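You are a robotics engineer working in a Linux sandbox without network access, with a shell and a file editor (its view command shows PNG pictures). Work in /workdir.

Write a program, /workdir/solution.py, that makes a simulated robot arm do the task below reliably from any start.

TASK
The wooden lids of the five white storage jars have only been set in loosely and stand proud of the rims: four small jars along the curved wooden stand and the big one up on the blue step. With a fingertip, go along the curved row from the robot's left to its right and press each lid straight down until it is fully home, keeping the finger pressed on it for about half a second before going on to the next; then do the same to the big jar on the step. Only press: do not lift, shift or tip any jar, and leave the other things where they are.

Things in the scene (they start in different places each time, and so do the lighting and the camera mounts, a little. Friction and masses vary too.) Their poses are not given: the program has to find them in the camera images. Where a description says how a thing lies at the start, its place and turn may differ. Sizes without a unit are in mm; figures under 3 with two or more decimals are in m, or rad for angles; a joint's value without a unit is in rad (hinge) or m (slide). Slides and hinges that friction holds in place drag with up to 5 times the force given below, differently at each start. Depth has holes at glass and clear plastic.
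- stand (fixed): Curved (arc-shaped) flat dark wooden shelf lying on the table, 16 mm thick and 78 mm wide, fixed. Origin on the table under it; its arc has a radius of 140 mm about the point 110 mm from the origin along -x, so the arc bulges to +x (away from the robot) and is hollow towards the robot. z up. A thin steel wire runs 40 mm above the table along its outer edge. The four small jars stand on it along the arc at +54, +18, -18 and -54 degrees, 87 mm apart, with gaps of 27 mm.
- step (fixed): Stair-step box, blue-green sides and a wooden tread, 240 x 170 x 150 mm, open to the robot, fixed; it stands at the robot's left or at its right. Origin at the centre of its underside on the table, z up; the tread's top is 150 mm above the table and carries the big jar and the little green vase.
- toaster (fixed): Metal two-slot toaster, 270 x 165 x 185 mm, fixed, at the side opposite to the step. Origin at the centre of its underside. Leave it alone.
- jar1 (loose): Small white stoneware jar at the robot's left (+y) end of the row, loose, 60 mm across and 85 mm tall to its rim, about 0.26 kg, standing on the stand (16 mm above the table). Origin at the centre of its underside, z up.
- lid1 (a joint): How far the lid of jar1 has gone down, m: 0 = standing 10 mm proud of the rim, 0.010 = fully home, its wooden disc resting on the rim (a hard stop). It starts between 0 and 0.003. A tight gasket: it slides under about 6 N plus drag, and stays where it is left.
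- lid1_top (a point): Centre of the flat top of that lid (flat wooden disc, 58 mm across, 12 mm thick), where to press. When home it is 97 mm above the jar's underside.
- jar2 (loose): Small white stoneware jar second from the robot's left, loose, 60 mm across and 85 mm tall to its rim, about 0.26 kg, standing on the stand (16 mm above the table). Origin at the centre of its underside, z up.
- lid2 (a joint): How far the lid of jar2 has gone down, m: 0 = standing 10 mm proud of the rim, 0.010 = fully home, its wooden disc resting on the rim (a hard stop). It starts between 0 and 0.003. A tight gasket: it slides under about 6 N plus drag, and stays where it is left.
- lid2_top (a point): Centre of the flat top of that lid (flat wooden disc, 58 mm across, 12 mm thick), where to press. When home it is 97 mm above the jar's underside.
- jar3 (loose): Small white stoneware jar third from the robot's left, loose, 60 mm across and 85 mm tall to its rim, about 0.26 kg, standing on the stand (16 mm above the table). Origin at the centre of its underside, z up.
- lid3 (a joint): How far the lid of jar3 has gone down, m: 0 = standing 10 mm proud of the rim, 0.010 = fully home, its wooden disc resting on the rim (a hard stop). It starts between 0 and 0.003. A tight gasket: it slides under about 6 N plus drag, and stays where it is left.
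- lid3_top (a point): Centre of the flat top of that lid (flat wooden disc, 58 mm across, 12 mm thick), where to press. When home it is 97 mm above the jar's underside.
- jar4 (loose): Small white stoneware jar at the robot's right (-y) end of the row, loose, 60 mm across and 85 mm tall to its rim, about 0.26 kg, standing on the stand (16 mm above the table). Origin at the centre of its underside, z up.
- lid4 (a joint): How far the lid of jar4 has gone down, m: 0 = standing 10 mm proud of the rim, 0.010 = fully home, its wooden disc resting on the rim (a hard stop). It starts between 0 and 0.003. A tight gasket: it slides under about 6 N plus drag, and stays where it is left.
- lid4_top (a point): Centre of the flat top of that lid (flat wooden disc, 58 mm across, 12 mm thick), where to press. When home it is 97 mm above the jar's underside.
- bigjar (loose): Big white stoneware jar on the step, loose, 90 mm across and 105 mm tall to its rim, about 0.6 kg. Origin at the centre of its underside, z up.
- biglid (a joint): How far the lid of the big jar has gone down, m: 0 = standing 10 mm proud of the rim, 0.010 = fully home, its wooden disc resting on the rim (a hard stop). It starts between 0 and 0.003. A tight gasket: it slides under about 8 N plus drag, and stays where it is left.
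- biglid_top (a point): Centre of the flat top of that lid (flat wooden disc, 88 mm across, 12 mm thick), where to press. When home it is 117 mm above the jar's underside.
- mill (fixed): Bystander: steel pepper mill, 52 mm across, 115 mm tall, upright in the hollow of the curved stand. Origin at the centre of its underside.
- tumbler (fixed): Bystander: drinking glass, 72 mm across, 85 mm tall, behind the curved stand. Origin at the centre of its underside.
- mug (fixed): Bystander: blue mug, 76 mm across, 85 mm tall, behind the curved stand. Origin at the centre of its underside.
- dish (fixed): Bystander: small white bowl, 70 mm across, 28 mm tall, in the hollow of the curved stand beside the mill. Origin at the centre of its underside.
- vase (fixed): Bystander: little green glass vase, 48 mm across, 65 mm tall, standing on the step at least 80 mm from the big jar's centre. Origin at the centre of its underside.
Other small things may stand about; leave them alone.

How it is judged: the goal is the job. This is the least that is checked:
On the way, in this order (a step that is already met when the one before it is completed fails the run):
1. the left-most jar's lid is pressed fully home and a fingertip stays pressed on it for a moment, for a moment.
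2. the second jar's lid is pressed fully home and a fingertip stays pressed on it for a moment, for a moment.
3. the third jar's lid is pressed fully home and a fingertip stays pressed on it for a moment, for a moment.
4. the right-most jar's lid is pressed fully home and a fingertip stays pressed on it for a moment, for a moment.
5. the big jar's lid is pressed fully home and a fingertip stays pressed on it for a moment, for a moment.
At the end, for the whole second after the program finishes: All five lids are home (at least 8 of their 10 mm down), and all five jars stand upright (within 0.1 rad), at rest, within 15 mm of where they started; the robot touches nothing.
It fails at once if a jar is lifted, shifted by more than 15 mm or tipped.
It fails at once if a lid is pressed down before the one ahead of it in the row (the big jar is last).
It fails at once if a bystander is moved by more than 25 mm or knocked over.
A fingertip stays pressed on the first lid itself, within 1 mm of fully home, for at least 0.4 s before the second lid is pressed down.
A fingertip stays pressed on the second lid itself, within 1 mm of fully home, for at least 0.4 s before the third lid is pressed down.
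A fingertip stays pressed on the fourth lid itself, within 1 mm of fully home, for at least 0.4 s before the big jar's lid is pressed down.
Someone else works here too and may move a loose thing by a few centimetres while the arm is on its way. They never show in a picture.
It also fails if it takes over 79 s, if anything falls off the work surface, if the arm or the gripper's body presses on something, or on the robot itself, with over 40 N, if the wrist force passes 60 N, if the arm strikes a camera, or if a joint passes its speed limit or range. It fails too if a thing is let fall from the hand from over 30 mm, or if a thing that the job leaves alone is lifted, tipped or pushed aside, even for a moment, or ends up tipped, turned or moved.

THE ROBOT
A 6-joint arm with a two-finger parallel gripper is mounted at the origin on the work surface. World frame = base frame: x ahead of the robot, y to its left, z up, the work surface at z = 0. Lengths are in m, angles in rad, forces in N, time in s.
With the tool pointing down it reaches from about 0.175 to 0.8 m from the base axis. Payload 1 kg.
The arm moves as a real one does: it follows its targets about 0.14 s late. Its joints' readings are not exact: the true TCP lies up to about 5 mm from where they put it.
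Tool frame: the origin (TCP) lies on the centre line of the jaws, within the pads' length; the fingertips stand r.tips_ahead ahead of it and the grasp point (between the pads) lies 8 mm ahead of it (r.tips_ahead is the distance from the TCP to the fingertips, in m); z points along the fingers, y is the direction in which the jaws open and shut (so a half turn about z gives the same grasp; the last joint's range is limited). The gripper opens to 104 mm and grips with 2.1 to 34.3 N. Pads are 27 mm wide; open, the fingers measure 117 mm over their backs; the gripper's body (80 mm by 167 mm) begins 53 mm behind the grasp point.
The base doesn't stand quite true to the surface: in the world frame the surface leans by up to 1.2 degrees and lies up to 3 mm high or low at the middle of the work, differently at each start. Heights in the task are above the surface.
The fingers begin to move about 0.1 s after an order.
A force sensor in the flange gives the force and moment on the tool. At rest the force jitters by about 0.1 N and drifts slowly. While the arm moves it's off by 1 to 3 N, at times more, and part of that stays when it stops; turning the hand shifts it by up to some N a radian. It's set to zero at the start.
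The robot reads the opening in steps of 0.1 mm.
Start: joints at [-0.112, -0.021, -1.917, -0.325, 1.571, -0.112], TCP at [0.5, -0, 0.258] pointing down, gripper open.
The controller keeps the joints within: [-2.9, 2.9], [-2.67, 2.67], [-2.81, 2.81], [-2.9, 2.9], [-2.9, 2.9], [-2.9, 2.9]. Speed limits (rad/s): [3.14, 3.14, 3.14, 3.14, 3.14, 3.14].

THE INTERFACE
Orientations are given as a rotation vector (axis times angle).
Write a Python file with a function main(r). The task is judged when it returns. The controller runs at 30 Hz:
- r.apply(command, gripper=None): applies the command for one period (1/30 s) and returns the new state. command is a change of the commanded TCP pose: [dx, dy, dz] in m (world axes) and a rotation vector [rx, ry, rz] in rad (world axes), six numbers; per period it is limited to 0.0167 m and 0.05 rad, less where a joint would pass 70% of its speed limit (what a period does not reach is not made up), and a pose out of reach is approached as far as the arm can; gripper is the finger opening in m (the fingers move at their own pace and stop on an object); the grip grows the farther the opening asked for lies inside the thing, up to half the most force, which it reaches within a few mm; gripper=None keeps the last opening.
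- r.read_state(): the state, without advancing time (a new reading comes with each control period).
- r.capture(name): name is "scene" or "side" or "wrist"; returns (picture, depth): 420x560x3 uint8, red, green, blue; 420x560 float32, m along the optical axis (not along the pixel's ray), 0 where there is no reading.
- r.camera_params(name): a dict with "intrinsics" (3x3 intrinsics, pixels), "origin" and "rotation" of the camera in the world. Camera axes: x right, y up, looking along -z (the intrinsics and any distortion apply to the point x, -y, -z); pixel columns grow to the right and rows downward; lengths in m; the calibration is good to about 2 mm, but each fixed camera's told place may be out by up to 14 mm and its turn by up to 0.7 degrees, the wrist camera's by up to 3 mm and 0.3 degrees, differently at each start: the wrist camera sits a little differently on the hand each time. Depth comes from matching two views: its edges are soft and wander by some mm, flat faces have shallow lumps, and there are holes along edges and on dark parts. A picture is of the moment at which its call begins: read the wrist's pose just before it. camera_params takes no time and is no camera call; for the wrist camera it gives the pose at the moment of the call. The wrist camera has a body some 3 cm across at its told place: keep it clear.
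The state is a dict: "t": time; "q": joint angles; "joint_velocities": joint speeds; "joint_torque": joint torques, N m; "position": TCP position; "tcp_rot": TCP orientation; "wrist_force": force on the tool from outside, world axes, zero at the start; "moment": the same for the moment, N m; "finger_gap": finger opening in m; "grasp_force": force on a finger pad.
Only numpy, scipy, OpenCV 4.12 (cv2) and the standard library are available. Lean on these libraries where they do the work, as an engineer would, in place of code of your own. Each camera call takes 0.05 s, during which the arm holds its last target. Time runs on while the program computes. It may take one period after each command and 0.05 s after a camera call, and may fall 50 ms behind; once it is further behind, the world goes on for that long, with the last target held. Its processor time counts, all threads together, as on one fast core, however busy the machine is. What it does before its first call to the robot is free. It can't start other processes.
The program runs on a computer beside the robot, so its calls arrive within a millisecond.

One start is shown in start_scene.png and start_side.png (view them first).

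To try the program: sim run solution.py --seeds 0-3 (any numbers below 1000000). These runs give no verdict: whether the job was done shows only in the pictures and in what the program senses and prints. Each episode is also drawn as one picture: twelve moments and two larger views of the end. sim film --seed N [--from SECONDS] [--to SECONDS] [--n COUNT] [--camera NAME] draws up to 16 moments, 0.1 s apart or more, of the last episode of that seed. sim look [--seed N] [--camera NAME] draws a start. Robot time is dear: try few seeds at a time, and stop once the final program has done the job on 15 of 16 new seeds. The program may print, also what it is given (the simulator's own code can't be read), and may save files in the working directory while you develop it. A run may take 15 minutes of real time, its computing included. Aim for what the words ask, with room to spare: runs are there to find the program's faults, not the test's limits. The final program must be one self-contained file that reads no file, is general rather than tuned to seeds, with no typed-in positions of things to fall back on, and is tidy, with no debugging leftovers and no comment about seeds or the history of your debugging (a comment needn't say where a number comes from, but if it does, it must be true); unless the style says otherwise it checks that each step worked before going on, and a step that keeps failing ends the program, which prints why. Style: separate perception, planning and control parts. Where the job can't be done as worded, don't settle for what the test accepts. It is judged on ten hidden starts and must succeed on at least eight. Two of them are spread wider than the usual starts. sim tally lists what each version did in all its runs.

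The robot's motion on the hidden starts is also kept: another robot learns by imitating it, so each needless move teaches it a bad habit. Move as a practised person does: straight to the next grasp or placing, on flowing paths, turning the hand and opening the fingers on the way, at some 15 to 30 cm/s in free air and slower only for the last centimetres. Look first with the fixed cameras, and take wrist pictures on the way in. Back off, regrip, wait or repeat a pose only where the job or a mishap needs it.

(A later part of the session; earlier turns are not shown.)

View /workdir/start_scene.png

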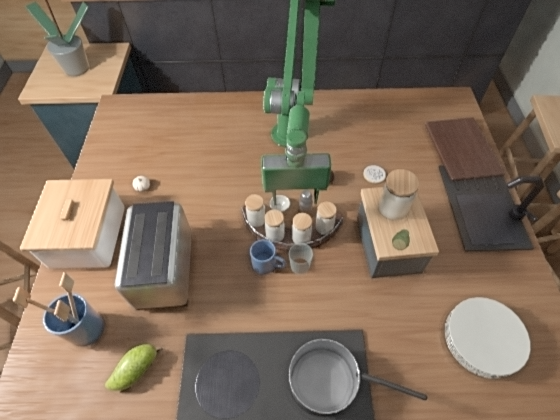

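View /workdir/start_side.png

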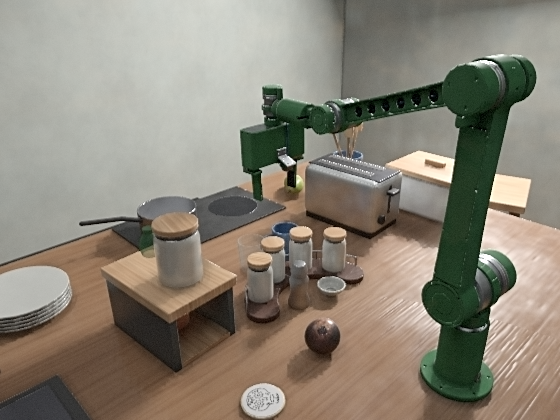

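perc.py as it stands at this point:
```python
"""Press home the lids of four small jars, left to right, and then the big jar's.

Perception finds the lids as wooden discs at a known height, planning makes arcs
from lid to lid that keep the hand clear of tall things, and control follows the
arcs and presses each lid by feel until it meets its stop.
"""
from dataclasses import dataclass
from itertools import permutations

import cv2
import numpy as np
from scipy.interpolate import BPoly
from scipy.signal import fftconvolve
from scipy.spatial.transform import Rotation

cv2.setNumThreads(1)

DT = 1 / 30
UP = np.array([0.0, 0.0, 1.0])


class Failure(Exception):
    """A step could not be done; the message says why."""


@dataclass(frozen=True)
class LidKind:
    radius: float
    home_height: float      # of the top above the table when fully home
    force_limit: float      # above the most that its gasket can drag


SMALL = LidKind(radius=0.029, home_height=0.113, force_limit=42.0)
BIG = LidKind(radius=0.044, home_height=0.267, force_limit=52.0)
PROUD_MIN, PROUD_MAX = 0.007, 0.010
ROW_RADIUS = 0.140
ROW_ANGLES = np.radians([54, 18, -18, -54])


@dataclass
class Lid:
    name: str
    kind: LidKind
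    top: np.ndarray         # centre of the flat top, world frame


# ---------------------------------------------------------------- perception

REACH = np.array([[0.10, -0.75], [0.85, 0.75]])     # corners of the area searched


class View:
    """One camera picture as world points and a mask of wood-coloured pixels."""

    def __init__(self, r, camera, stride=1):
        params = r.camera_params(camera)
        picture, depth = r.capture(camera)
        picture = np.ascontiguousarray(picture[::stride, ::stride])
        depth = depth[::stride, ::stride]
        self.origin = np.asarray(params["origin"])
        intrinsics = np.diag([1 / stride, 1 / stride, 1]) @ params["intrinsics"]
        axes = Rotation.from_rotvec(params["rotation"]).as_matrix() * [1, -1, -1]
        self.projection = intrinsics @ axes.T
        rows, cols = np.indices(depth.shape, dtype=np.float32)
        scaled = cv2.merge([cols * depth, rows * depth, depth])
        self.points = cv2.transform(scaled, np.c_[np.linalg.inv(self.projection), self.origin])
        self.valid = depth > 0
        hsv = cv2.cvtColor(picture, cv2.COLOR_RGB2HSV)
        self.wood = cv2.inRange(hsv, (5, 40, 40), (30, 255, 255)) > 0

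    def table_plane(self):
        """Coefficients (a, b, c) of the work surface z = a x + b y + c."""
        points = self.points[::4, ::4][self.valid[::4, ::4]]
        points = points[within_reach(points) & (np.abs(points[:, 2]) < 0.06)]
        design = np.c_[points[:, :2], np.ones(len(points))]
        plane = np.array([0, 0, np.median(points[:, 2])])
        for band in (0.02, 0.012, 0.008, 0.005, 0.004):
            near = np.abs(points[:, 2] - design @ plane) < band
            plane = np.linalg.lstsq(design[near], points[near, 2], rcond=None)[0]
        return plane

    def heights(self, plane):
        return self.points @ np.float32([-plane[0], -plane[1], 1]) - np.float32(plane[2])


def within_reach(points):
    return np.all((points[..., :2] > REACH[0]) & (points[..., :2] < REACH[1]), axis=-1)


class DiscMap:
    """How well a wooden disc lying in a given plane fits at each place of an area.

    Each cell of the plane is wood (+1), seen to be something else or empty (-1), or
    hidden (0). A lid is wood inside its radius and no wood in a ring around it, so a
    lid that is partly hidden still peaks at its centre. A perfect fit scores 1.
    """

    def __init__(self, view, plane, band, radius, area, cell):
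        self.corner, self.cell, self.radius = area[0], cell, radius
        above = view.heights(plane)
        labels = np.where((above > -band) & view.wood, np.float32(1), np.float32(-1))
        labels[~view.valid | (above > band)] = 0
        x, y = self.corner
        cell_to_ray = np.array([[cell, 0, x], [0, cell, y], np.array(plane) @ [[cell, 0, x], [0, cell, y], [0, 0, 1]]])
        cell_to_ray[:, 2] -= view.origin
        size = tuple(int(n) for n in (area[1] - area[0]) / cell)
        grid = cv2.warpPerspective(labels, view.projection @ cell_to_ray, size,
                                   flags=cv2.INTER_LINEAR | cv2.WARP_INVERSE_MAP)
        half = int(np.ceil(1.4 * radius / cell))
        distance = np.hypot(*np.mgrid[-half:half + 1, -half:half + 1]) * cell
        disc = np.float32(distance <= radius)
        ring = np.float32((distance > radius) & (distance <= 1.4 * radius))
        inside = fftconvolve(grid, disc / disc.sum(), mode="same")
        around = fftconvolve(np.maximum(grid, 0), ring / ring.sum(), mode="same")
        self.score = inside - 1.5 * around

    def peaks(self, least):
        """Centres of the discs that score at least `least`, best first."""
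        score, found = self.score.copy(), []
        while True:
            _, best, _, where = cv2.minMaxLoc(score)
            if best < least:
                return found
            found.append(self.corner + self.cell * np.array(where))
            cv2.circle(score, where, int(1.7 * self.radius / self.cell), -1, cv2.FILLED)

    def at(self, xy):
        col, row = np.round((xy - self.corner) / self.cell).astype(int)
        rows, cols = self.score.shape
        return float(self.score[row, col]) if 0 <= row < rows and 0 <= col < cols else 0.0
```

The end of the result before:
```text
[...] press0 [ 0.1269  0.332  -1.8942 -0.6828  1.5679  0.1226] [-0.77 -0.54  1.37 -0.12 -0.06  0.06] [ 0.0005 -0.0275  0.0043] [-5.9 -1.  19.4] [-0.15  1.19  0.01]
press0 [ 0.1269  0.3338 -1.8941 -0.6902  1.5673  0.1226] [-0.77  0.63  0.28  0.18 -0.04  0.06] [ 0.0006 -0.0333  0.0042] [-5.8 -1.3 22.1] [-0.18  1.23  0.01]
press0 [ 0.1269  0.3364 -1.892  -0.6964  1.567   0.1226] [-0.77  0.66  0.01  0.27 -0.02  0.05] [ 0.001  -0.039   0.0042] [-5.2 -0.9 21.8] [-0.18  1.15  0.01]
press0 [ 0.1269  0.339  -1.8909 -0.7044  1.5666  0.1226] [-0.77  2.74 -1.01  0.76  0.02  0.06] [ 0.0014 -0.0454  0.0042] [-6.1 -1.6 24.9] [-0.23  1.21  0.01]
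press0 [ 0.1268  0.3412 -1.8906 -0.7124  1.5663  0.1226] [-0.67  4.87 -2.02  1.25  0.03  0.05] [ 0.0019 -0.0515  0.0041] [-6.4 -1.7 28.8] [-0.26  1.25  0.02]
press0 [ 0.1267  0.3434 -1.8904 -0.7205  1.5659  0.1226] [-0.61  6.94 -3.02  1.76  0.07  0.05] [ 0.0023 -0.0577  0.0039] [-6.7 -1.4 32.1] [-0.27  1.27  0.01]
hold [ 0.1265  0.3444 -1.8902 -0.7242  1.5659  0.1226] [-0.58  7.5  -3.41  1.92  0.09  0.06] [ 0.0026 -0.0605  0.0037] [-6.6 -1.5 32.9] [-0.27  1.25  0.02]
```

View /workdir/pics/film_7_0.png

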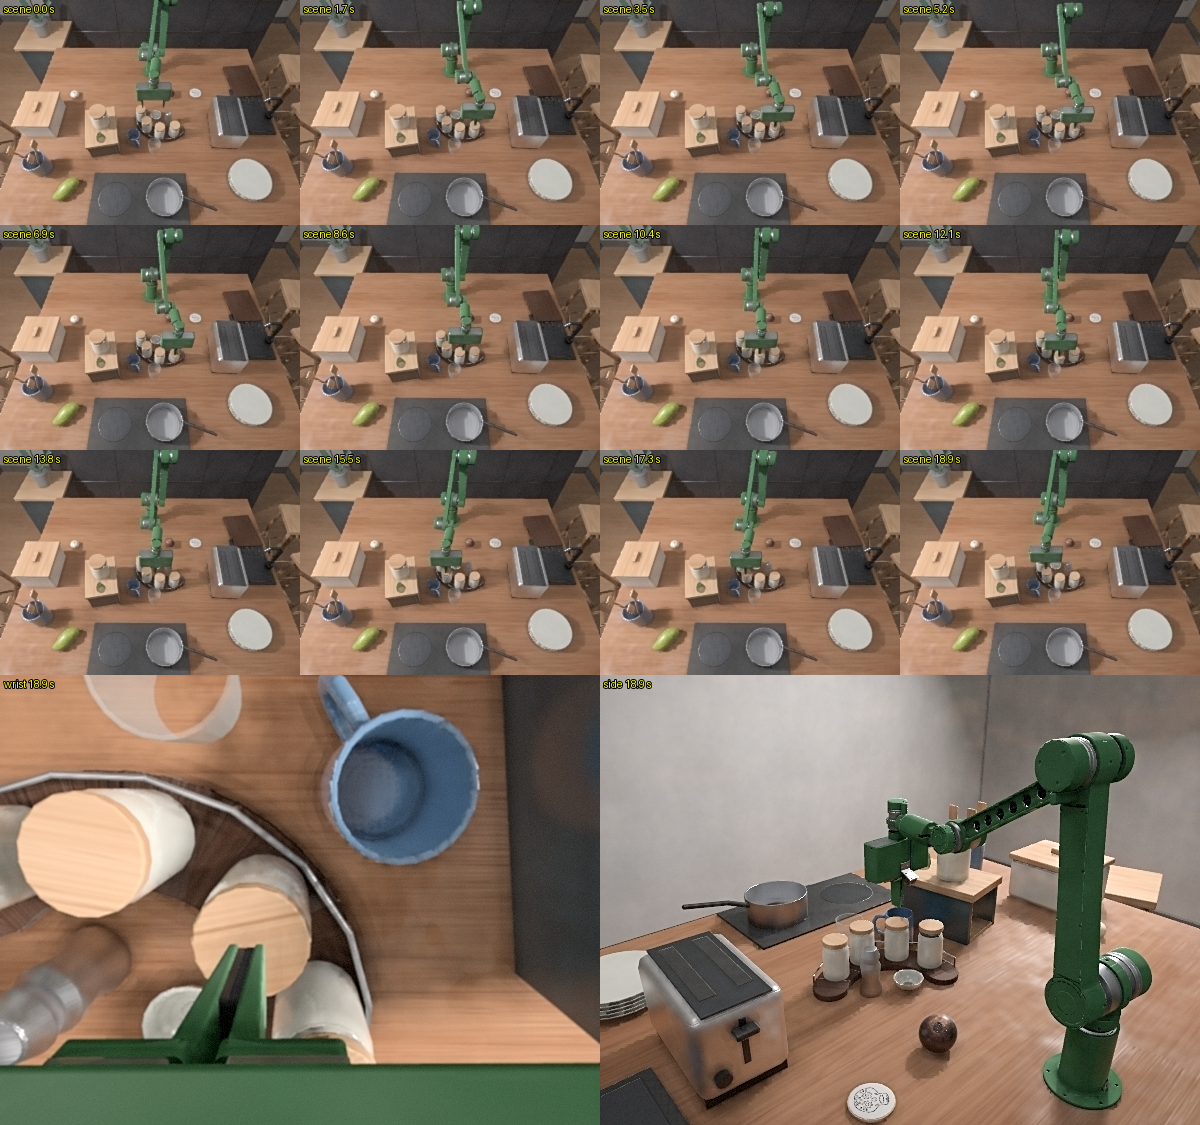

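```bash
cd /workdir; cat > t4.py <<'E'
import pickle,numpy as np
from scipy.optimize import least_squares
from scipy.spatial.transform import Rotation as R
np.set_printoptions(precision=4,suppress=True,linewidth=200)
log,pics=pickle.load(open('exp.pkl','rb'))
q=np.array([s['q'] for _,_,s in log]);P=np.array([s['position'] for _,_,s in log]);C=np.array([c for _,c,_ in log]);F=np.array([s['wrist_force'] for _,_,s in log]);T=np.array([s['joint_torque'] for _,_,s in log])
rad=P[:,0]*np.cos(q[:,0])+P[:,1]*np.sin(q[:,0]);lat=-P[:,0]*np.sin(q[:,0])+P[:,1]*np.cos(q[:,0])
print('lat',lat.mean(),lat.std())
def ang(q): return np.stack([q[...,1],q[...,1]-q[...,2],q[...,1]-q[...,2]+q[...,3]],-1)
a=ang(q);print(a[::80])
A=np.c_[np.exp(-1j*a),np.ones(len(a))];ok=abs(q[:,4]-1.5708)<.01
co=np.linalg.lstsq(A[ok],(rad+1j*P[:,2])[ok],rcond=None)[0];print(co,abs(co),np.abs(A@co-rad-1j*P[:,2]).max())
def fk(a): return np.exp(-1j*a)@co[:3]+co[3]
def ik(r,z):
    s=least_squares(lambda x:(lambda w:[w.real-r,w.imag-z])(fk(np.r_[x,np.pi/2])),[.3,2.1]).x;return np.r_[s,np.pi/2]
rows=[]
for i,(t,c,s) in enumerate(log):
    if t in('press0','press1','hold') and F[i,2]>3:
        cc=C[i-3];ac=ik(np.hypot(*cc[:2]),cc[2]);d=a[i]-ac;dq=np.diff(np.r_[0,d])
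        l=np.cumsum((np.exp(-1j*a[i])*co[:3])[::-1])[::-1]-.019j
        fr=F[i,0]*np.cos(q[i,0])+F[i,1]*np.sin(q[i,0])
        rows.append(np.r_[dq,l.imag*fr-l.real*F[i,2]])
rows=np.array(rows);K=[]
for j in range(3):
    p=np.polyfit(rows[:,3+j],rows[:,j],1);K.append(p[0]);print('K',1/p[0],p[1],np.std(np.polyval(p,rows[:,3+j])-rows[:,j]))
for r,z in[(.35,.135),(.45,.135),(.55,.135),(.65,.135),(.45,.29),(.55,.29),(.65,.29),(.75,.29)]:
    l=np.cumsum((np.exp(-1j*ik(r,z))*co[:3])[::-1])[::-1]-.019j
    J=np.array([l.imag,-l.real,np.ones(3)]);Cm=J@np.diag(K)@J.T*1e3
    print(r,z,'per N up: r,z,pitch',Cm[:,1],'Crr',Cm[0,0].round(2),'ratio',(Cm[0,1]/Cm[1,1]).round(2),'constrained Crr',(Cm[0,0]-Cm[0,1]**2/Cm[1,1]).round(2))
E
python3 t4.py
```

```text
lat 0.055482519143881394 0.00039940008395753554
[[-0.0206  1.8997  1.5794]
 [ 0.3013  2.184   1.5707]
 [ 0.332   2.2263  1.5434]
 [ 0.2563  2.1088  1.5745]
 [ 0.3198  2.2247  1.563 ]
 [ 0.2437  2.1109  1.5712]
 [ 0.239   2.2767  1.5144]]
[ 0.    +0.3522j -0.    +0.3626j  0.1868+0.1605j -0.    +0.208j ] [0.3522 0.3626 0.2463 0.208 ] 2.029363221318301e-06
K 934.5521709114435 -0.005879725758376306 0.0006132175470133436
K 489.42677413906154 0.002846949115883606 0.0011924437794629788
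K 196.46551170974192 0.008591742311165749 0.0009365520800360735
0.35 0.135 per N up: r,z,pitch [ 0.5943  0.666  -2.0999] Crr 0.6 ratio 0.89 constrained Crr 0.07
0.45 0.135 per N up: r,z,pitch [ 0.6061  0.7329 -2.1856] Crr 0.63 ratio 0.83 constrained Crr 0.13
0.55 0.135 per N up: r,z,pitch [ 0.6135  0.8624 -2.3181] Crr 0.6 ratio 0.71 constrained Crr 0.16
0.65 0.135 per N up: r,z,pitch [ 0.6113  1.0347 -2.473 ] Crr 0.54 ratio 0.59 constrained Crr 0.18
0.45 0.29 per N up: r,z,pitch [ 0.4357  0.8894 -2.3505] Crr 0.38 ratio 0.49 constrained Crr 0.17
0.55 0.29 per N up: r,z,pitch [ 0.4328  0.9944 -2.4556] Crr 0.39 ratio 0.44 constrained Crr 0.2
0.65 0.29 per N up: r,z,pitch [ 0.4037  1.1326 -2.5721] Crr 0.36 ratio 0.36 constrained Crr 0.22
0.75 0.29 per N up: r,z,pitch [ 0.3382  1.2924 -2.6886] Crr 0.31 ratio 0.26 constrained Crr 0.22
```

```bash
cd /workdir; cat > solution.py <<'E'
"""Press home the lids of the four small jars, left to right, then the big jar's.

Perception finds the lids as discs at known heights, planning makes arcs from lid
to lid that keep the hand clear of tall things, and control follows the arcs and
presses each lid by feel, with shut fingertips, until it meets its stop.
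Positions are those of the fingertips, in the world frame, in m.
"""
from dataclasses import dataclass
from itertools import permutations

import cv2
import numpy as np
from scipy.interpolate import BPoly
from scipy.signal import fftconvolve
from scipy.spatial.transform import Rotation

cv2.setNumThreads(1)

DT = 1 / 30
UP = np.array([0.0, 0.0, 1.0])


class Failure(Exception):
    """A step could not be done; the message says why."""


@dataclass(frozen=True)
class LidKind:
    radius: float
    home_height: float      # of the top above the table when fully home
    floor_height: float     # of the broad level face seen around the jar
    force_limit: float      # N, somewhat above the most that its gasket can drag


SMALL = LidKind(radius=0.029, home_height=0.113, floor_height=0.0, force_limit=44.0)
BIG = LidKind(radius=0.044, home_height=0.267, floor_height=0.150, force_limit=54.0)
USUAL_PROUD = 0.0085
ROW_RADIUS = 0.140
ROW_ANGLES = np.radians([54, 18, -18, -54])


@dataclass(eq=False)
class Lid:
    name: str
    kind: LidKind
    top: np.ndarray                 # centre of the flat top
    proud: float = USUAL_PROUD      # how far it has yet to go down


# ---------------------------------------------------------------- perception

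WORK_AREA = np.array([[0.15, -0.75], [0.85, 0.75]])
TALL = 0.135            # lower things pass under the hand's body at any lid
VASE_TOP = 0.215
LARGEST_MOVE = 0.08     # how far from its last known place a lid is looked for


class View:
    """One camera picture as world points and a mask of wood-coloured pixels."""

    def __init__(self, r, camera):
        params = r.camera_params(camera)
        picture, depth = r.capture(camera)
        stride = 2 if camera == "wrist" else 1
        picture = np.ascontiguousarray(picture[::stride, ::stride])
        depth = depth[::stride, ::stride]
        intrinsics = np.diag([1 / stride, 1 / stride, 1]) @ params["intrinsics"]
        axes = Rotation.from_rotvec(params["rotation"]).as_matrix() * [1, -1, -1]
        self.origin = np.asarray(params["origin"])
        self.projection = intrinsics @ axes.T
        rows, cols = np.indices(depth.shape, dtype=np.float32)
        self.points = cv2.transform(cv2.merge([cols * depth, rows * depth, depth]),
                                    np.c_[np.linalg.inv(self.projection), self.origin])
        self.valid = depth > 0
        hsv = cv2.cvtColor(picture, cv2.COLOR_RGB2HSV)
        self.wood = cv2.inRange(hsv, (5, 35, 40), (30, 255, 255)) > 0

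    def table_plane(self):
        """Coefficients (a, b, c) of the work surface z = a x + b y + c."""
        points = self.points[::4, ::4][self.valid[::4, ::4]]
        points = points[in_work_area(points) & (np.abs(points[:, 2]) < 0.06)]
        design = np.c_[points[:, :2], np.ones(len(points))]
        plane = UP * np.median(points[:, 2])
        for band in (0.02, 0.012, 0.008, 0.005, 0.004):
            near = np.abs(points[:, 2] - design @ plane) < band
            plane = np.linalg.lstsq(design[near], points[near, 2], rcond=None)[0]
        return plane

    def heights(self, plane):
        """Height of every pixel's point above a plane."""
        return cv2.transform(self.points, np.array([[-plane[0], -plane[1], 1, -plane[2]]]))

    def level(self, plane, xy, radius, band=0.012):
        """Height above `plane` of the face that lies near it around `xy`; None if unseen."""
        heights = self.heights(plane)
        near = self.valid & (np.abs(heights) < band)
        around = np.linalg.norm(self.points[near][:, :2] - xy, axis=1) < radius
        return float(np.median(heights[near][around])) if around.sum() >= 60 else None


def in_work_area(points):
    xy = points[..., :2]
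    return np.all((xy > WORK_AREA[0]) & (xy < WORK_AREA[1]), axis=-1)


def on_plane(plane, xy):
    return np.r_[xy, plane @ np.r_[xy, 1]]


def square_around(xy, half_side):
    return np.array([xy - half_side, xy + half_side])


def nearest(places, xy, within):
    """The place closest to `xy`, or None if none lies within the given distance."""
    best = min(places, key=lambda place: np.linalg.norm(place - xy), default=None)
    return best if best is not None and np.linalg.norm(best - xy) < within else None


class DiscMap:
    """How well a disc lying in a given plane fits at each place of an area.

    A cell of the plane is filled (1 if wooden, else 0.5), empty (-1) or hidden (0).
    A lid is filled inside its radius and not in a ring around it, so one that is
    partly hidden still peaks at its centre. A perfect fit scores 1.
    """

    def __init__(self, view, plane, band, radius, area, cell):
        self.corner, self.cell, self.radius = area[0], cell, radius
        above = view.heights(plane)
        labels = np.where(view.wood, np.float32(1), np.float32(0.5))
        labels[above < -band] = -1
        labels[~view.valid | (above > band)] = 0

        cell_to_xy = np.array([[cell, 0, area[0, 0]], [0, cell, area[0, 1]], [0, 0, 1]])
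        cell_to_ray = np.vstack([cell_to_xy[:2], plane @ cell_to_xy]) - np.outer(view.origin, UP)
        size = tuple(int(n) for n in (area[1] - area[0]) / cell)
        grid = cv2.warpPerspective(labels, view.projection @ cell_to_ray, size,
                                   flags=cv2.INTER_LINEAR | cv2.WARP_INVERSE_MAP)

        half = int(np.ceil(1.4 * radius / cell))
        distance = np.hypot(*np.mgrid[-half:half + 1, -half:half + 1]) * cell
        disc = np.float32(distance <= radius)
        ring = np.float32(distance <= 1.4 * radius) - disc
        self.score = (fftconvolve(grid, disc / disc.sum(), mode="same")
                      - 1.5 * fftconvolve(np.maximum(grid, 0), ring / ring.sum(), mode="same"))

    def peaks(self, least):
        """Centres of the discs that score at least `least`, best first."""
        score, found = self.score.copy(), []
        while True:
            _, best, _, where = cv2.minMaxLoc(score)
            if best < least:
                return found
            found.append(self.corner + self.cell * np.array(where))
            cv2.circle(score, where, int(1.7 * self.radius / self.cell), -1, cv2.FILLED)

    def at(self, xy):
        col, row = np.round((xy - self.corner) / self.cell).astype(int)
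        rows, cols = self.score.shape
        return float(self.score[row, col]) if 0 <= row < rows and 0 <= col < cols else 0.0


def map_loose_lids(view, table, kind, band):
    plane = table + UP * (kind.home_height + USUAL_PROUD)
    return DiscMap(view, plane, band, kind.radius, WORK_AREA, cell=0.003)


def fit_row(discs, evidence):
    """The four places on the stand's arc, left to right, that the discs support best."""
    arc = ROW_RADIUS * np.exp(1j * ROW_ANGLES)
    rows = []
    for left, right in permutations((complex(*disc) for disc in discs), 2):
        for i in range(len(arc) - 1):
            turn = (right - left) / (arc[i + 1] - arc[i])
            if turn.real < 0 or abs(abs(turn) - 1) > 0.25:
                continue
            slots = left + (arc - arc[i]) * turn / abs(turn)
            slots = np.c_[slots.real, slots.imag]
            seen = [nearest(discs, slot, within=0.025) for slot in slots]
            if sum(disc is not None for disc in seen) >= 3:
                rows.append([slot if disc is None else disc for slot, disc in zip(slots, seen)])
    if not rows:
        raise Failure("the row of small jars was not found")
    return max(rows, key=lambda row: sum(map(evidence, row)))


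def tall_things(view, table, hand):
    """Tops (x, y, height above the table) of the tall things other than the robot."""
    heights, xy = view.heights(table), view.points[..., :2]
    along = np.clip(xy @ hand[:2] / (hand[:2] @ hand[:2]), 0, 1)
    by_arm = np.linalg.norm(xy - along[..., None] * hand[:2], axis=-1) < 0.12
    robot = cv2.dilate(np.uint8(view.valid & by_arm & (heights > 0.2)), np.ones((11, 11)))
    tall = view.valid & in_work_area(xy) & (heights > TALL) & (robot == 0)
    tall = cv2.morphologyEx(np.uint8(tall), cv2.MORPH_OPEN, np.ones((3, 3))) > 0
    # The glass vase gives no depth, so any part of the step may be as tall as it is.
    tops = np.c_[xy[tall], np.maximum(heights[tall], VASE_TOP)]
    tops = tops[np.argsort(-tops[:, 2])]
    cells = np.round(tops[:, :2] / 0.012) @ [1000, 1]
    return tops[np.unique(cells, return_index=True)[1]]


def survey(r):
    """The table plane, the five lids in pressing order and the tops of tall things.

    The scene camera sees everything but its told pose is coarse, so what it finds is
    shifted to agree with the small lids that the wrist camera sees.
    """
    scene, wrist = View(r, "scene"), View(r, "wrist")
    scene_table, table = scene.table_plane(), wrist.table_plane()
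    scene_map = map_loose_lids(scene, scene_table, SMALL, band=0.013)
    wrist_map = map_loose_lids(wrist, table, SMALL, band=0.006)
    far, close = scene_map.peaks(0.25), wrist_map.peaks(0.5)
    gaps = [a - b for a in close for b in far if np.linalg.norm(a - b) < 0.04]
    shift = np.median(gaps, axis=0) if gaps else np.zeros(2)
    discs = close + [xy + shift for xy in far if nearest(close, xy + shift, within=0.03) is None]
    row = fit_row(discs, lambda xy: wrist_map.at(xy) + scene_map.at(xy - shift))

    big = [xy + shift for xy in map_loose_lids(scene, scene_table, BIG, band=0.013).peaks(0.35)]
    if not big:
        side = View(r, "side")
        big = map_loose_lids(side, side.table_plane(), BIG, band=0.010).peaks(0.35)
    if not big:
        raise Failure("the big jar was not found")

    def lid(name, kind, xy):
        return Lid(name, kind, on_plane(table, xy) + UP * (kind.home_height + USUAL_PROUD))

    lids = [lid(f"lid {n}", SMALL, xy) for n, xy in enumerate(row, 1)]
    lids.append(lid("the big lid", BIG, big[0]))
    tops = tall_things(scene, scene_table, r.read_state()["position"])
    tops[:, :2] += shift
    tops[:, 2] += tops[:, :2] @ table[:2] + table[2]
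    return table, lids, tops


def measure_lid(view, table, kind, xy):
    """The lid's height above the table plane and how proud it stands; None if unseen."""
    top = view.level(table + UP * (kind.home_height + 0.005), xy, 0.8 * kind.radius, band=0.014)
    floor = view.level(table + UP * kind.floor_height, xy, 0.14, band=0.010)
    if top is None:
        return None, None
    return kind.home_height + 0.005 + top, None if floor is None else 0.005 + top - floor


def refind_lid(view, table, lid, lids):
    """Update `lid` from a wrist picture; False if the picture does not show it."""
    kind, known = lid.kind, lid.top[:2]
    area = square_around(known, LARGEST_MOVE + 1.4 * kind.radius)
    plane = table + UP * (kind.home_height + lid.proud)
    discs = DiscMap(view, plane, 0.012, kind.radius, area, cell=0.003).peaks(0.25)
    discs = [xy for xy in discs
             if min(lids, key=lambda other: np.linalg.norm(other.top[:2] - xy)) is lid]
    rough = nearest(discs, known, within=LARGEST_MOVE)
    if rough is None:
        return False
    height, proud = measure_lid(view, table, kind, rough)
    if height is None:
        return False
    plane = table + UP * height
    area = square_around(rough, 1.4 * kind.radius + 0.012)
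    discs = DiscMap(view, plane, 0.004, kind.radius, area, cell=0.0012).peaks(0.25)
    if not discs:
        return False
    lid.top = on_plane(plane, discs[0])
    if proud is not None:
        lid.proud = float(np.clip(proud, 0, 0.010))
    return True


# ------------------------------------------------------------------ planning

CRUISE_SPEED = 0.28
ACCELERATION = 0.9
TURN_SPEED = 1.3        # rad/s
PRESS_SPEED = 0.03
LEAVE_SPEED = 0.09
GATE = 0.012            # height above a lid at which the slow descent begins
CLEARANCE = 0.02
# Half length, half width and height above the fingertips of the shut fingers, of the
# gripper's body, and of the space that holds the wrist camera.
HAND_BOXES = np.array([[0.018, 0.020, 0.0], [0.040, 0.084, 0.055], [0.090, 0.045, 0.110]])


def clearance(places, yaw, tops):
    """Least distance between the hand, at any of the places, and the tall things."""
    places = np.atleast_2d(places)
    tops = tops[np.all((tops[:, :2] > places[:, :2].min(0) - 0.16)
                       & (tops[:, :2] < places[:, :2].max(0) + 0.16), axis=1)]
    offsets = (tops - places[:, None]).reshape(-1, 3) @ Rotation.from_rotvec(UP * yaw).as_matrix()
    offsets = np.c_[np.abs(offsets[:, :2]), -offsets[:, 2]]
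    gaps = np.maximum(offsets[:, None] - HAND_BOXES * [1, 1, -1], 0)
    return np.linalg.norm(gaps, axis=-1).min(initial=np.inf)


def choose_yaw(row, tops):
    """The smallest turn of the hand that keeps its body clear all along the row."""
    pressed = np.array([lid.top - UP * lid.proud for lid in row])
    yaws = sorted(np.radians(np.arange(-90, 91, 15)), key=abs)
    return max(yaws, key=lambda yaw: min(clearance(pressed, yaw, tops), CLEARANCE))


def bezier(*control_points, count=80):
    return BPoly(np.array(control_points)[:, None], [0, 1])(np.linspace(0, 1, count))


def plan_arc(start, lid, yaw, tops):
    """The lowest arc that clears the tall things and comes straight down to the lid's gate."""
    gate = lid.top + UP * GATE
    span = np.linalg.norm((gate - start)[:2])
    arrival = gate + UP * np.clip(0.3 * span, 0.03, 0.08)
    if start[2] > arrival[2]:
        return bezier(start, arrival, gate)

    def arc(lift, count):
        return bezier(start, np.r_[start[:2], arrival[2] + lift], arrival, gate, count=count)

    def room(lift):
        places = arc(lift, count=24)
        under_way = np.linalg.norm((places - gate)[:, :2], axis=1) >= min(0.03, span / 2)
        return min(clearance(places[under_way], yaw, tops), CLEARANCE)

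    lifts = np.arange(-0.01, 0.16, 0.04)
    lift = next((lift for lift in lifts if room(lift) >= CLEARANCE), lifts[-1])
    return arc(lift, count=80)


def plan_correction(start, velocity, lid):
    """Bend the motion under way to a lid's newly seen place."""
    gate = lid.top + UP * GATE
    drop = max(start[2] - gate[2], 0)
    reach = min(np.linalg.norm(gate - start) / 3, max(drop / 2, 0.005))
    heading = velocity / max(np.linalg.norm(velocity), 1e-6)
    return bezier(start, start + reach * heading, gate + UP * max(drop / 2, 0.005), gate)


def timed(curve, start_speed, end_speed, least_time=0.0):
    """One place per control period along a curve, within the speed and acceleration limits."""
    length = np.r_[0, np.cumsum(np.linalg.norm(np.diff(curve, axis=0), axis=1) + 1e-9)]
    tangent = np.gradient(curve, length, axis=0)
    bend = np.linalg.norm(np.gradient(tangent, length, axis=0), axis=1)
    limit = np.clip(np.sqrt(ACCELERATION / (bend + 1e-6)), PRESS_SPEED, CRUISE_SPEED)
    limit[[0, -1]] = start_speed, end_speed
    speed = np.sqrt(np.min(limit ** 2 + 2 * ACCELERATION * np.abs(length[:, None] - length), axis=1))
    time = np.r_[0, np.cumsum(2 * np.diff(length) / (speed[1:] + speed[:-1]))]
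    ticks = np.linspace(0, time[-1], max(round(max(time[-1], least_time) / DT), 2) + 1)[1:]
    return np.column_stack([np.interp(ticks, time, axis) for axis in curve.T])


# ------------------------------------------------------------------- control

LAG = 0.11              # s by which the arm trails a steadily moving target
TOUCH_FORCE = 3.0       # N, too little to move any lid
SEATING_FORCE = 5.0     # N beyond the gasket's drag that shows the lid is on its stop
SIDE_RELIEF = 0.0006    # m/s of sideways yielding per N of sideways force
HOLD_TIME = 0.4         # s, counted from when the stop is felt
HOME_TOLERANCE = 0.002
LOOK_DISTANCE = 0.035   # path left to the gate when the wrist picture is taken
ATTEMPTS = 3
# The arm in its own vertical plane: upper arm, forearm and wrist-to-fingertips as
# (outward + i upward) at zero pitch, and the stiffness of their joints in N m/rad.
LINKS = np.array([0.352j, 0.363j, 0.206 + 0.160j])
STIFFNESS = np.array([930.0, 490.0, 200.0])


class Arm:
    """Keeps the commanded pose of the shut fingertips and streams changes to it."""

    def __init__(self, r):
        self.r = r
        self.state = r.read_state()
        self.target = self.tips
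        self.velocity = np.zeros(3)
        self.yaw = 0.0
        self.turn = Rotation.identity()

    @property
    def tips(self):
        fingers = Rotation.from_rotvec(self.state["tcp_rot"]).apply(UP)
        return self.state["position"] + self.r.tips_ahead * fingers

    @property
    def speed(self):
        return np.linalg.norm(self.velocity)

    def step(self, target, lean=(0, 0, 0)):
        """Command the fingertips' place for one period; `lean` is a rotation vector."""
        turn = Rotation.from_rotvec(lean) * Rotation.from_rotvec(UP * self.yaw)
        swing = self.r.tips_ahead * (turn.apply(UP) - self.turn.apply(UP))
        change = np.r_[target - self.target + swing, (turn * self.turn.inv()).as_rotvec()]
        self.state = self.r.apply(change, gripper=0.0)
        self.velocity = (target - self.target) / DT
        self.target, self.turn = np.array(target), turn

    def follow(self, places, yaw=None):
        """Run through the places, turning smoothly to `yaw` on the way."""
        start, end = self.yaw, self.yaw if yaw is None else yaw
        for n, place in enumerate(places, 1):
            self.yaw = start + (end - start) * (1 - np.cos(np.pi * n / len(places))) / 2
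            self.step(place)

    def rise(self, height):
        """Go straight up and come to rest."""
        self.follow(timed(bezier(self.target, self.target + UP * height), self.speed, 0.0))
        self.follow([self.target] * round(2 * LAG / DT))

    def give(self):
        """Sideways shift and lean of the fingertips per metre that a load pushes them up."""
        q = self.state["q"]
        links = LINKS * np.exp(-1j * np.cumsum([q[1], -q[2], q[3]]))
        levers = np.cumsum(links[::-1])[::-1]
        pitches = -levers.real / STIFFNESS
        shift = np.sum(-1j * levers * pitches)
        outward = np.array([np.cos(q[0]), np.sin(q[0]), 0])
        return outward * shift.real / shift.imag, np.cross(UP, outward) * pitches.sum() / shift.imag


class Press:
    """One press of a lid, from its gate down to its stop and off it again.

    The arm is springy: pushed up, its fingertips also swing outward, enough to tip a
    jar. The command is therefore drawn inward in step with how far it has sunk below
    the fingertips, and it yields to whatever sideways force is left.
    """

    def __init__(self, arm, lid):
        self.arm, self.lid = arm, lid
        self.shift, self.lean = arm.give()
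        self.zero = arm.state["wrist_force"]
        self.aim = arm.target.copy()
        self.sunk = 0.0
        self.free_gap = 0.0
        self.descent = PRESS_SPEED

    @property
    def force(self):
        return self.arm.state["wrist_force"] - self.zero

    def _command(self):
        self.arm.step(self.aim - self.sunk * self.shift, -self.sunk * self.lean)

    def _advance(self, speed):
        """Lower the command for one period, keeping the load straight down."""
        self.aim[2] -= speed * DT
        gap = self.arm.tips[2] - self.descent * LAG - self.aim[2]
        if self.force[2] < TOUCH_FORCE / 2 and self.sunk == 0:
            self.free_gap = gap
        else:
            self.sunk = max(gap - self.free_gap, 0.0)
            self.aim[:2] += SIDE_RELIEF * self.force[:2] * DT
        height, time = self.arm.tips[2], self.arm.state["t"]
        self._command()
        measured = (height - self.arm.tips[2]) / (self.arm.state["t"] - time)
        self.descent += 0.6 * (measured - self.descent)

    def seat(self, extra_force):
        """Push until the lid has slid and then stands firm; False if no lid is there."""
        limit = self.lid.kind.force_limit
        touched_at, drag = self.arm.tips[2], TOUCH_FORCE
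        deadline = self.arm.state["t"] + 6.0
        while self.arm.state["t"] < deadline:
            push, height = self.force[2], self.arm.tips[2]
            if height < self.lid.top[2] - self.lid.proud - 0.008:
                return False
            if push < TOUCH_FORCE:
                touched_at = height
            if touched_at - height < self.lid.proud / 2 or self.descent > PRESS_SPEED / 3:
                drag = max(push, TOUCH_FORCE)
            if push > min(drag + extra_force, limit - 3):
                return True
            self._advance(min(PRESS_SPEED, 0.0025 * (limit - push)))
        return False

    def hold_until(self, time):
        while self.arm.state["t"] < time:
            self._advance(0.0)

    def release(self):
        """Take the load off the way it was put on, gathering speed upward."""
        sunk, bottom = self.sunk, self.aim[2]
        count = max(int(np.ceil(2 * sunk / LEAVE_SPEED / DT)), 1)
        for share in (np.arange(1, count + 1) / count) ** 2:
            self.sunk, self.aim[2] = sunk * (1 - share), bottom + sunk * share
            self._command()


# ----------------------------------------------------------------------- job

class Job:
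    def __init__(self, r):
        self.r = r
        self.table, self.lids, self.tops = survey(r)
        self.yaw = choose_yaw(self.lids[:-1], self.tops)
        self.arm = Arm(r)

    def run(self):
        try:
            for lid in self.lids:
                self.press_home(lid)
        finally:
            self.arm.rise(0.05)

    def press_home(self, lid):
        for attempt in range(ATTEMPTS):
            if attempt:
                print(f"{lid.name} {problem}; trying again")
                self.arm.rise(0.06)
            if not self.approach(lid):
                problem = "was not seen from above"
                continue
            problem = self.press(lid, SEATING_FORCE * (1 + 2 * attempt))
            if problem is None:
                print(f"{lid.name} is home")
                return
        raise Failure(f"{lid.name} {problem} after {ATTEMPTS} attempts")

    def approach(self, lid):
        """Fly to the lid's gate, finding it again on the way in; False if it is not seen."""
        arm = self.arm
        curve = plan_arc(arm.target, lid, self.yaw, self.tops)
        turn_time = np.pi / 2 * abs(self.yaw - arm.yaw) / TURN_SPEED
        places = timed(curve, min(arm.speed, LEAVE_SPEED), PRESS_SPEED, 1.4 * turn_time)
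        for _ in range(ATTEMPTS):
            far = np.linalg.norm(places - places[-1], axis=1) > LOOK_DISTANCE
            arm.follow(places[:max(far.sum(), len(places) // 2)], self.yaw)
            expected = lid.top
            if not refind_lid(View(self.r, "wrist"), self.table, lid, self.lids):
                return False
            places = timed(plan_correction(arm.target, arm.velocity, lid), arm.speed, PRESS_SPEED)
            if np.linalg.norm(lid.top - expected) < 0.02:
                break
        arm.follow(places)
        return True

    def press(self, lid, extra_force):
        """Seat the lid, hold it and let go. Returns what went wrong, or None."""
        press = Press(self.arm, lid)
        if not press.seat(extra_force):
            press.release()
            return "was not felt under the fingertips"
        seated = self.arm.state["t"]
        press.hold_until(seated + HOLD_TIME / 2)
        _, proud = measure_lid(View(self.r, "wrist"), self.table, lid.kind, lid.top[:2])
        press.hold_until(seated + HOLD_TIME)
        press.release()
        if proud is not None and proud > HOME_TOLERANCE:
            return f"still stands {1000 * proud:.1f} mm proud"
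        return None


def main(r):
    try:
        Job(r).run()
    except Failure as failure:
        print(f"Stopped: {failure}")
E
cat > t5.py <<'E'
from solution import *
import pickle,glob,time
class F:
    def __init__(s,d): s.d=d
    def camera_params(s,n): return s.d[n][0]
    def capture(s,n): return s.d[n][1:]
    def read_state(s): return s.d['s']
    tips_ahead=.019
np.set_printoptions(precision=3,suppress=True,linewidth=200)
for f in sorted(glob.glob('data/g*')):
    r=F(pickle.load(open(f,'rb')));t=time.process_time();j=Job(r);t=time.process_time()-t
    print('%.3f'%t,[l.top for l in j.lids],len(j.tops),j.yaw,[round(clearance(l.top-UP*.0085,0,j.tops),3) for l in j.lids[:4]],j.arm.give())
    p=j.arm.target
    for l in j.lids:
        t=time.process_time();c=plan_arc(p,l,j.yaw,j.tops);pl=timed(c,.09,.03);print('   %.3f'%(time.process_time()-t),len(pl)/30,c[:,2].max()-l.top[2],np.linalg.norm(np.diff(pl,axis=0),axis=1).max()*30);p=l.top-UP*.0085
E
python3 t5.py
cat > dev_tail.py <<'E'

import pickle as _pk, time as _tm, os as _os
_main=main
_L=dict(steps=[],looks=[],pics=[],marks=[])
class _R:
    def __init__(s,r): s.r=r; s.tips_ahead=r.tips_ahead
    def __getattr__(s,n): return getattr(s.r,n)
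    def apply(s,c,gripper=None):
        st=s.r.apply(c,gripper=gripper);_L['steps'].append((np.array(c),st));return st
    def capture(s,n):
        p=s.r.camera_params(n);t=s.r.read_state()['t'];o=s.r.capture(n);_L['pics'].append((n,t,p)+tuple(o));return o
_rf=refind_lid
def refind_lid(view,table,lid,lids):
    a=lid.top.copy();ok=_rf(view,table,lid,lids);_L['looks'].append((_L['steps'][-1][1]['t'],lid.name,ok,a,lid.top.copy(),lid.proud));return ok
def _wrap(name):
    f=getattr(Press,name)
    def g(s,*a):
        i=len(_L['steps']);o=f(s,*a);_L['marks'].append((name,s.lid.name,i,len(_L['steps']),s.lid.top.copy(),s.zero,s.lid.kind is BIG,len(_L['pics'])));return o
    setattr(Press,name,g)
for _n in('seat','hold_until','release'):_wrap(_n)
_ji=Job.__init__
def _ji2(s,r):
    _ji(s,r);_L['table']=s.table;_L['yaw']=s.yaw;_L['tops']=s.tops
Job.__init__=_ji2
def main(r):
    try:_main(_R(r))
    finally:
        n='logs/%d.pkl'%_tm.time_ns();_pk.dump(_L,open(n,'wb'));print('LOG',n)
E
cat > rep.py <<'E'
import sys,pickle,re
from solution import *
np.set_printoptions(precision=1,suppress=True,linewidth=200)
class F:
    def __init__(s,d): s.d=d
    def camera_params(s,n): return s.d[2]
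    def capture(s,n): return s.d[3:]
def tips(s): return s['position']+.019*Rotation.from_rotvec(s['tcp_rot']).apply(UP)
def rep(fn):
    L=pickle.load(open(fn,'rb'));S=[s for _,s in L['steps']];T=np.array([tips(s) for s in S]);Fo=np.array([s['wrist_force'] for s in S]);t=np.array([s['t'] for s in S])
    print('    t0 %.2f yaw %.0f'%(t[0],np.degrees(L['yaw'])),'minclear %.0f'%(1e3*clearance(T[(T[:,2]<.2)],L['yaw'],L['tops'])),'looks',' '.join('%s:%s%.0f'%(n.split()[1],'' if ok else 'MISS',1e3*np.linalg.norm((a-b)[:2])) for _,n,ok,a,b,p in L['looks']))
    M=L['marks']
    for k,m in enumerate(M):
        if m[0]!='seat':continue
        e=next(x for x in M[k:] if x[0]=='release');i,j=m[2],min(e[3]+6,len(S));f=Fo[i:j]-m[5];P=T[i:j];on=np.where(f[:,2]>3)[0]
        if not len(on): print('   no touch');continue
        c=on[0];bot=P[on,2].min();home=[n for n in on if P[n,2]<bot+.0007];sl=[n for n in on if .002<P[c,2]-P[n,2]<.005]
        kind=BIG if m[6] else SMALL;v=View(F(L['pics'][m[7]]),'wrist');_,pr=measure_lid(v,L['table'],kind,m[4][:2])
        h=v.heights(L['table']);s=v.valid&v.wood&(np.linalg.norm(v.points[...,:2]-m[4][:2],axis=-1)<.8*kind.radius)&(abs(h-kind.home_height)<.008)
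        co=np.linalg.lstsq(np.c_[v.points[s][:,:2]-m[4][:2],np.ones(s.sum())],h[s],rcond=None)[0]
        p0=[l for l in L['looks'] if l[0]<=t[i]][-1][5]
        print('    %-11s r%.2f off'%(m[1],np.hypot(*m[4][:2])),(P[c]-m[4])*1e3,'proud %.1f travel %.1f after %s drag %.0f peak %.0f lat %.1f drift %.1f tilt %.3f home %.2fs press %.1fs'%(p0*1e3,(P[c,2]-bot)*1e3,pr if pr is None else '%.1f'%(pr*1e3),np.median(f[sl,2]) if sl else -1,f[:,2].max(),np.hypot(*f[on,:2].T).max(),np.linalg.norm(P[on,:2]-P[c,:2],axis=1).max()*1e3,np.hypot(*co[:2]),t[i+home[-1]]-t[i+home[0]],t[j-1]-t[i]))
if __name__=='__main__':
  for line in sys.stdin:
    m=re.search(r'LOG (\S+)',line)
    if m: print(line,end='');rep(m.group(1))
    elif 'is home' not in line and 'printed' not in line and 'drawn' not in line: print(line,end='')
E
mkdir -p logs; cat solution.py dev_tail.py > dev.py
```

```text
0.786 [array([0.528, 0.084, 0.121]), array([0.588, 0.021, 0.122]), array([ 0.597, -0.066,  0.122]), array([ 0.552, -0.138,  0.121]), array([ 0.561, -0.339,  0.275])] 1026 0.0 [np.float64(inf), np.float64(inf), np.float64(inf), np.float64(0.049)] (array([ 0.533, -0.059,  0.   ]), array([-0.285, -2.588,  0.   ]))
   0.002 0.7 0.11407365398814275 0.27412012712290873
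   0.001 0.6666666666666666 0.02933124017418756 0.2682659895919049
   0.001 0.6666666666666666 0.029412672801454584 0.27016660711923335
   0.002 0.6333333333333333 0.029492528276412758 0.27359999723343675
   0.003 1.4666666666666666 0.04359567315621876 0.28034724381086373
0.253 [array([0.549, 0.126, 0.126]), array([0.558, 0.042, 0.125]), array([ 0.516, -0.033,  0.124]), array([ 0.438, -0.069,  0.124]), array([ 0.556, -0.279,  0.276])] 1033 0.0 [np.float64(inf), np.float64(inf), np.float64(0.121), np.float64(0.066)] (array([ 0.531, -0.058,  0.   ]), array([-0.285, -2.586,  0.   ]))
   0.001 0.8 0.10973638168759423 0.2834086474436079
   0.001 0.6333333333333333 0.02945802859225541 0.27212464743687126
   0.001 0.6333333333333333 0.029471424126981866 0.277515055377129
   0.001 0.6333333333333333 0.029461974009198824 0.2773333792249229
   0.003 1.6333333333333333 0.05159923995550575 0.27712350738619745
0.100 [array([0.528, 0.087, 0.123]), array([0.561, 0.009, 0.123]), array([ 0.543, -0.075,  0.122]), array([ 0.483, -0.132,  0.121]), array([ 0.504, -0.31 ,  0.274])] 1078 0.0 [np.float64(inf), np.float64(inf), np.float64(inf), np.float64(0.031)] (array([ 0.526, -0.058,  0.   ]), array([-0.284, -2.581,  0.   ]))
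   0.001 0.7 0.1147975095136963 0.27730138080183214
   0.001 0.6333333333333333 0.029418218372517055 0.27300005732723875
   0.001 0.6333333333333333 0.029454186279757988 0.2773468072413497
   0.001 0.6333333333333333 0.029472563236821042 0.26584163500618546
   0.002 1.4 0.03943204034509701 0.27773961358749716
0.070 [array([0.528, 0.171, 0.12 ]), array([0.576, 0.105, 0.12 ]), array([0.573, 0.018, 0.12 ]), array([ 0.519, -0.051,  0.121]), array([ 0.567, -0.366,  0.276])] 1026 0.0 [np.float64(0.045), np.float64(inf), np.float64(inf), np.float64(inf)] (array([ 0.533, -0.06 ,  0.   ]), array([-0.29 , -2.587,  0.   ]))
   0.000 0.9333333333333333 0.11524937234249809 0.28457213552976796
   0.001 0.6333333333333333 0.029426357255126087 0.2618630786958761
   0.001 0.6666666666666666 0.02938547268317357 0.2686389937945714
   0.001 0.6666666666666666 0.02935586116125327 0.2704688746548674
   0.002 1.8666666666666667 0.056679893532832815 0.27989393213322616
0.069 [array([0.453, 0.165, 0.123]), array([0.519, 0.111, 0.123]), array([0.537, 0.03 , 0.122]), array([ 0.504, -0.048,  0.121]), array([0.423, 0.438, 0.28 ])] 1061 0.0 [np.float64(0.092), np.float64(inf), np.float64(inf), np.float64(0.061)] (array([ 0.531, -0.058,  0.   ]), array([-0.285, -2.586,  0.   ]))
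   0.001 0.9333333333333333 0.11301457182645905 0.2791986697333337
   0.001 0.6333333333333333 0.0294264684258857 0.27510170067414336
   0.001 0.6333333333333333 0.02946242805454835 0.26665761171032243
   0.001 0.6333333333333333 0.029478642644373443 0.27284488305703763
   0.003 2.4 0.05651474368842785 0.28052847232258094
0.070 [array([0.567, 0.186, 0.122]), array([0.582, 0.099, 0.122]), array([0.543, 0.024, 0.123]), array([ 0.468, -0.015,  0.124]), array([ 0.498, -0.285,  0.28 ])] 1022 0.0 [np.float64(0.064), np.float64(inf), np.float64(inf), np.float64(inf)] (array([ 0.526, -0.06 ,  0.   ]), array([-0.295, -2.58 ,  0.   ]))
   0.001 1.0333333333333334 0.11578801261436292 0.28125472559963144
   0.001 0.6666666666666666 0.029378305030823088 0.2728618760731931
   0.001 0.6666666666666666 0.0293615569065509 0.2600014877626487
   0.001 0.6666666666666666 0.029363448434348932 0.26000614431173646
   0.002 1.7333333333333334 0.056643417489525894 0.2806504752355326
```

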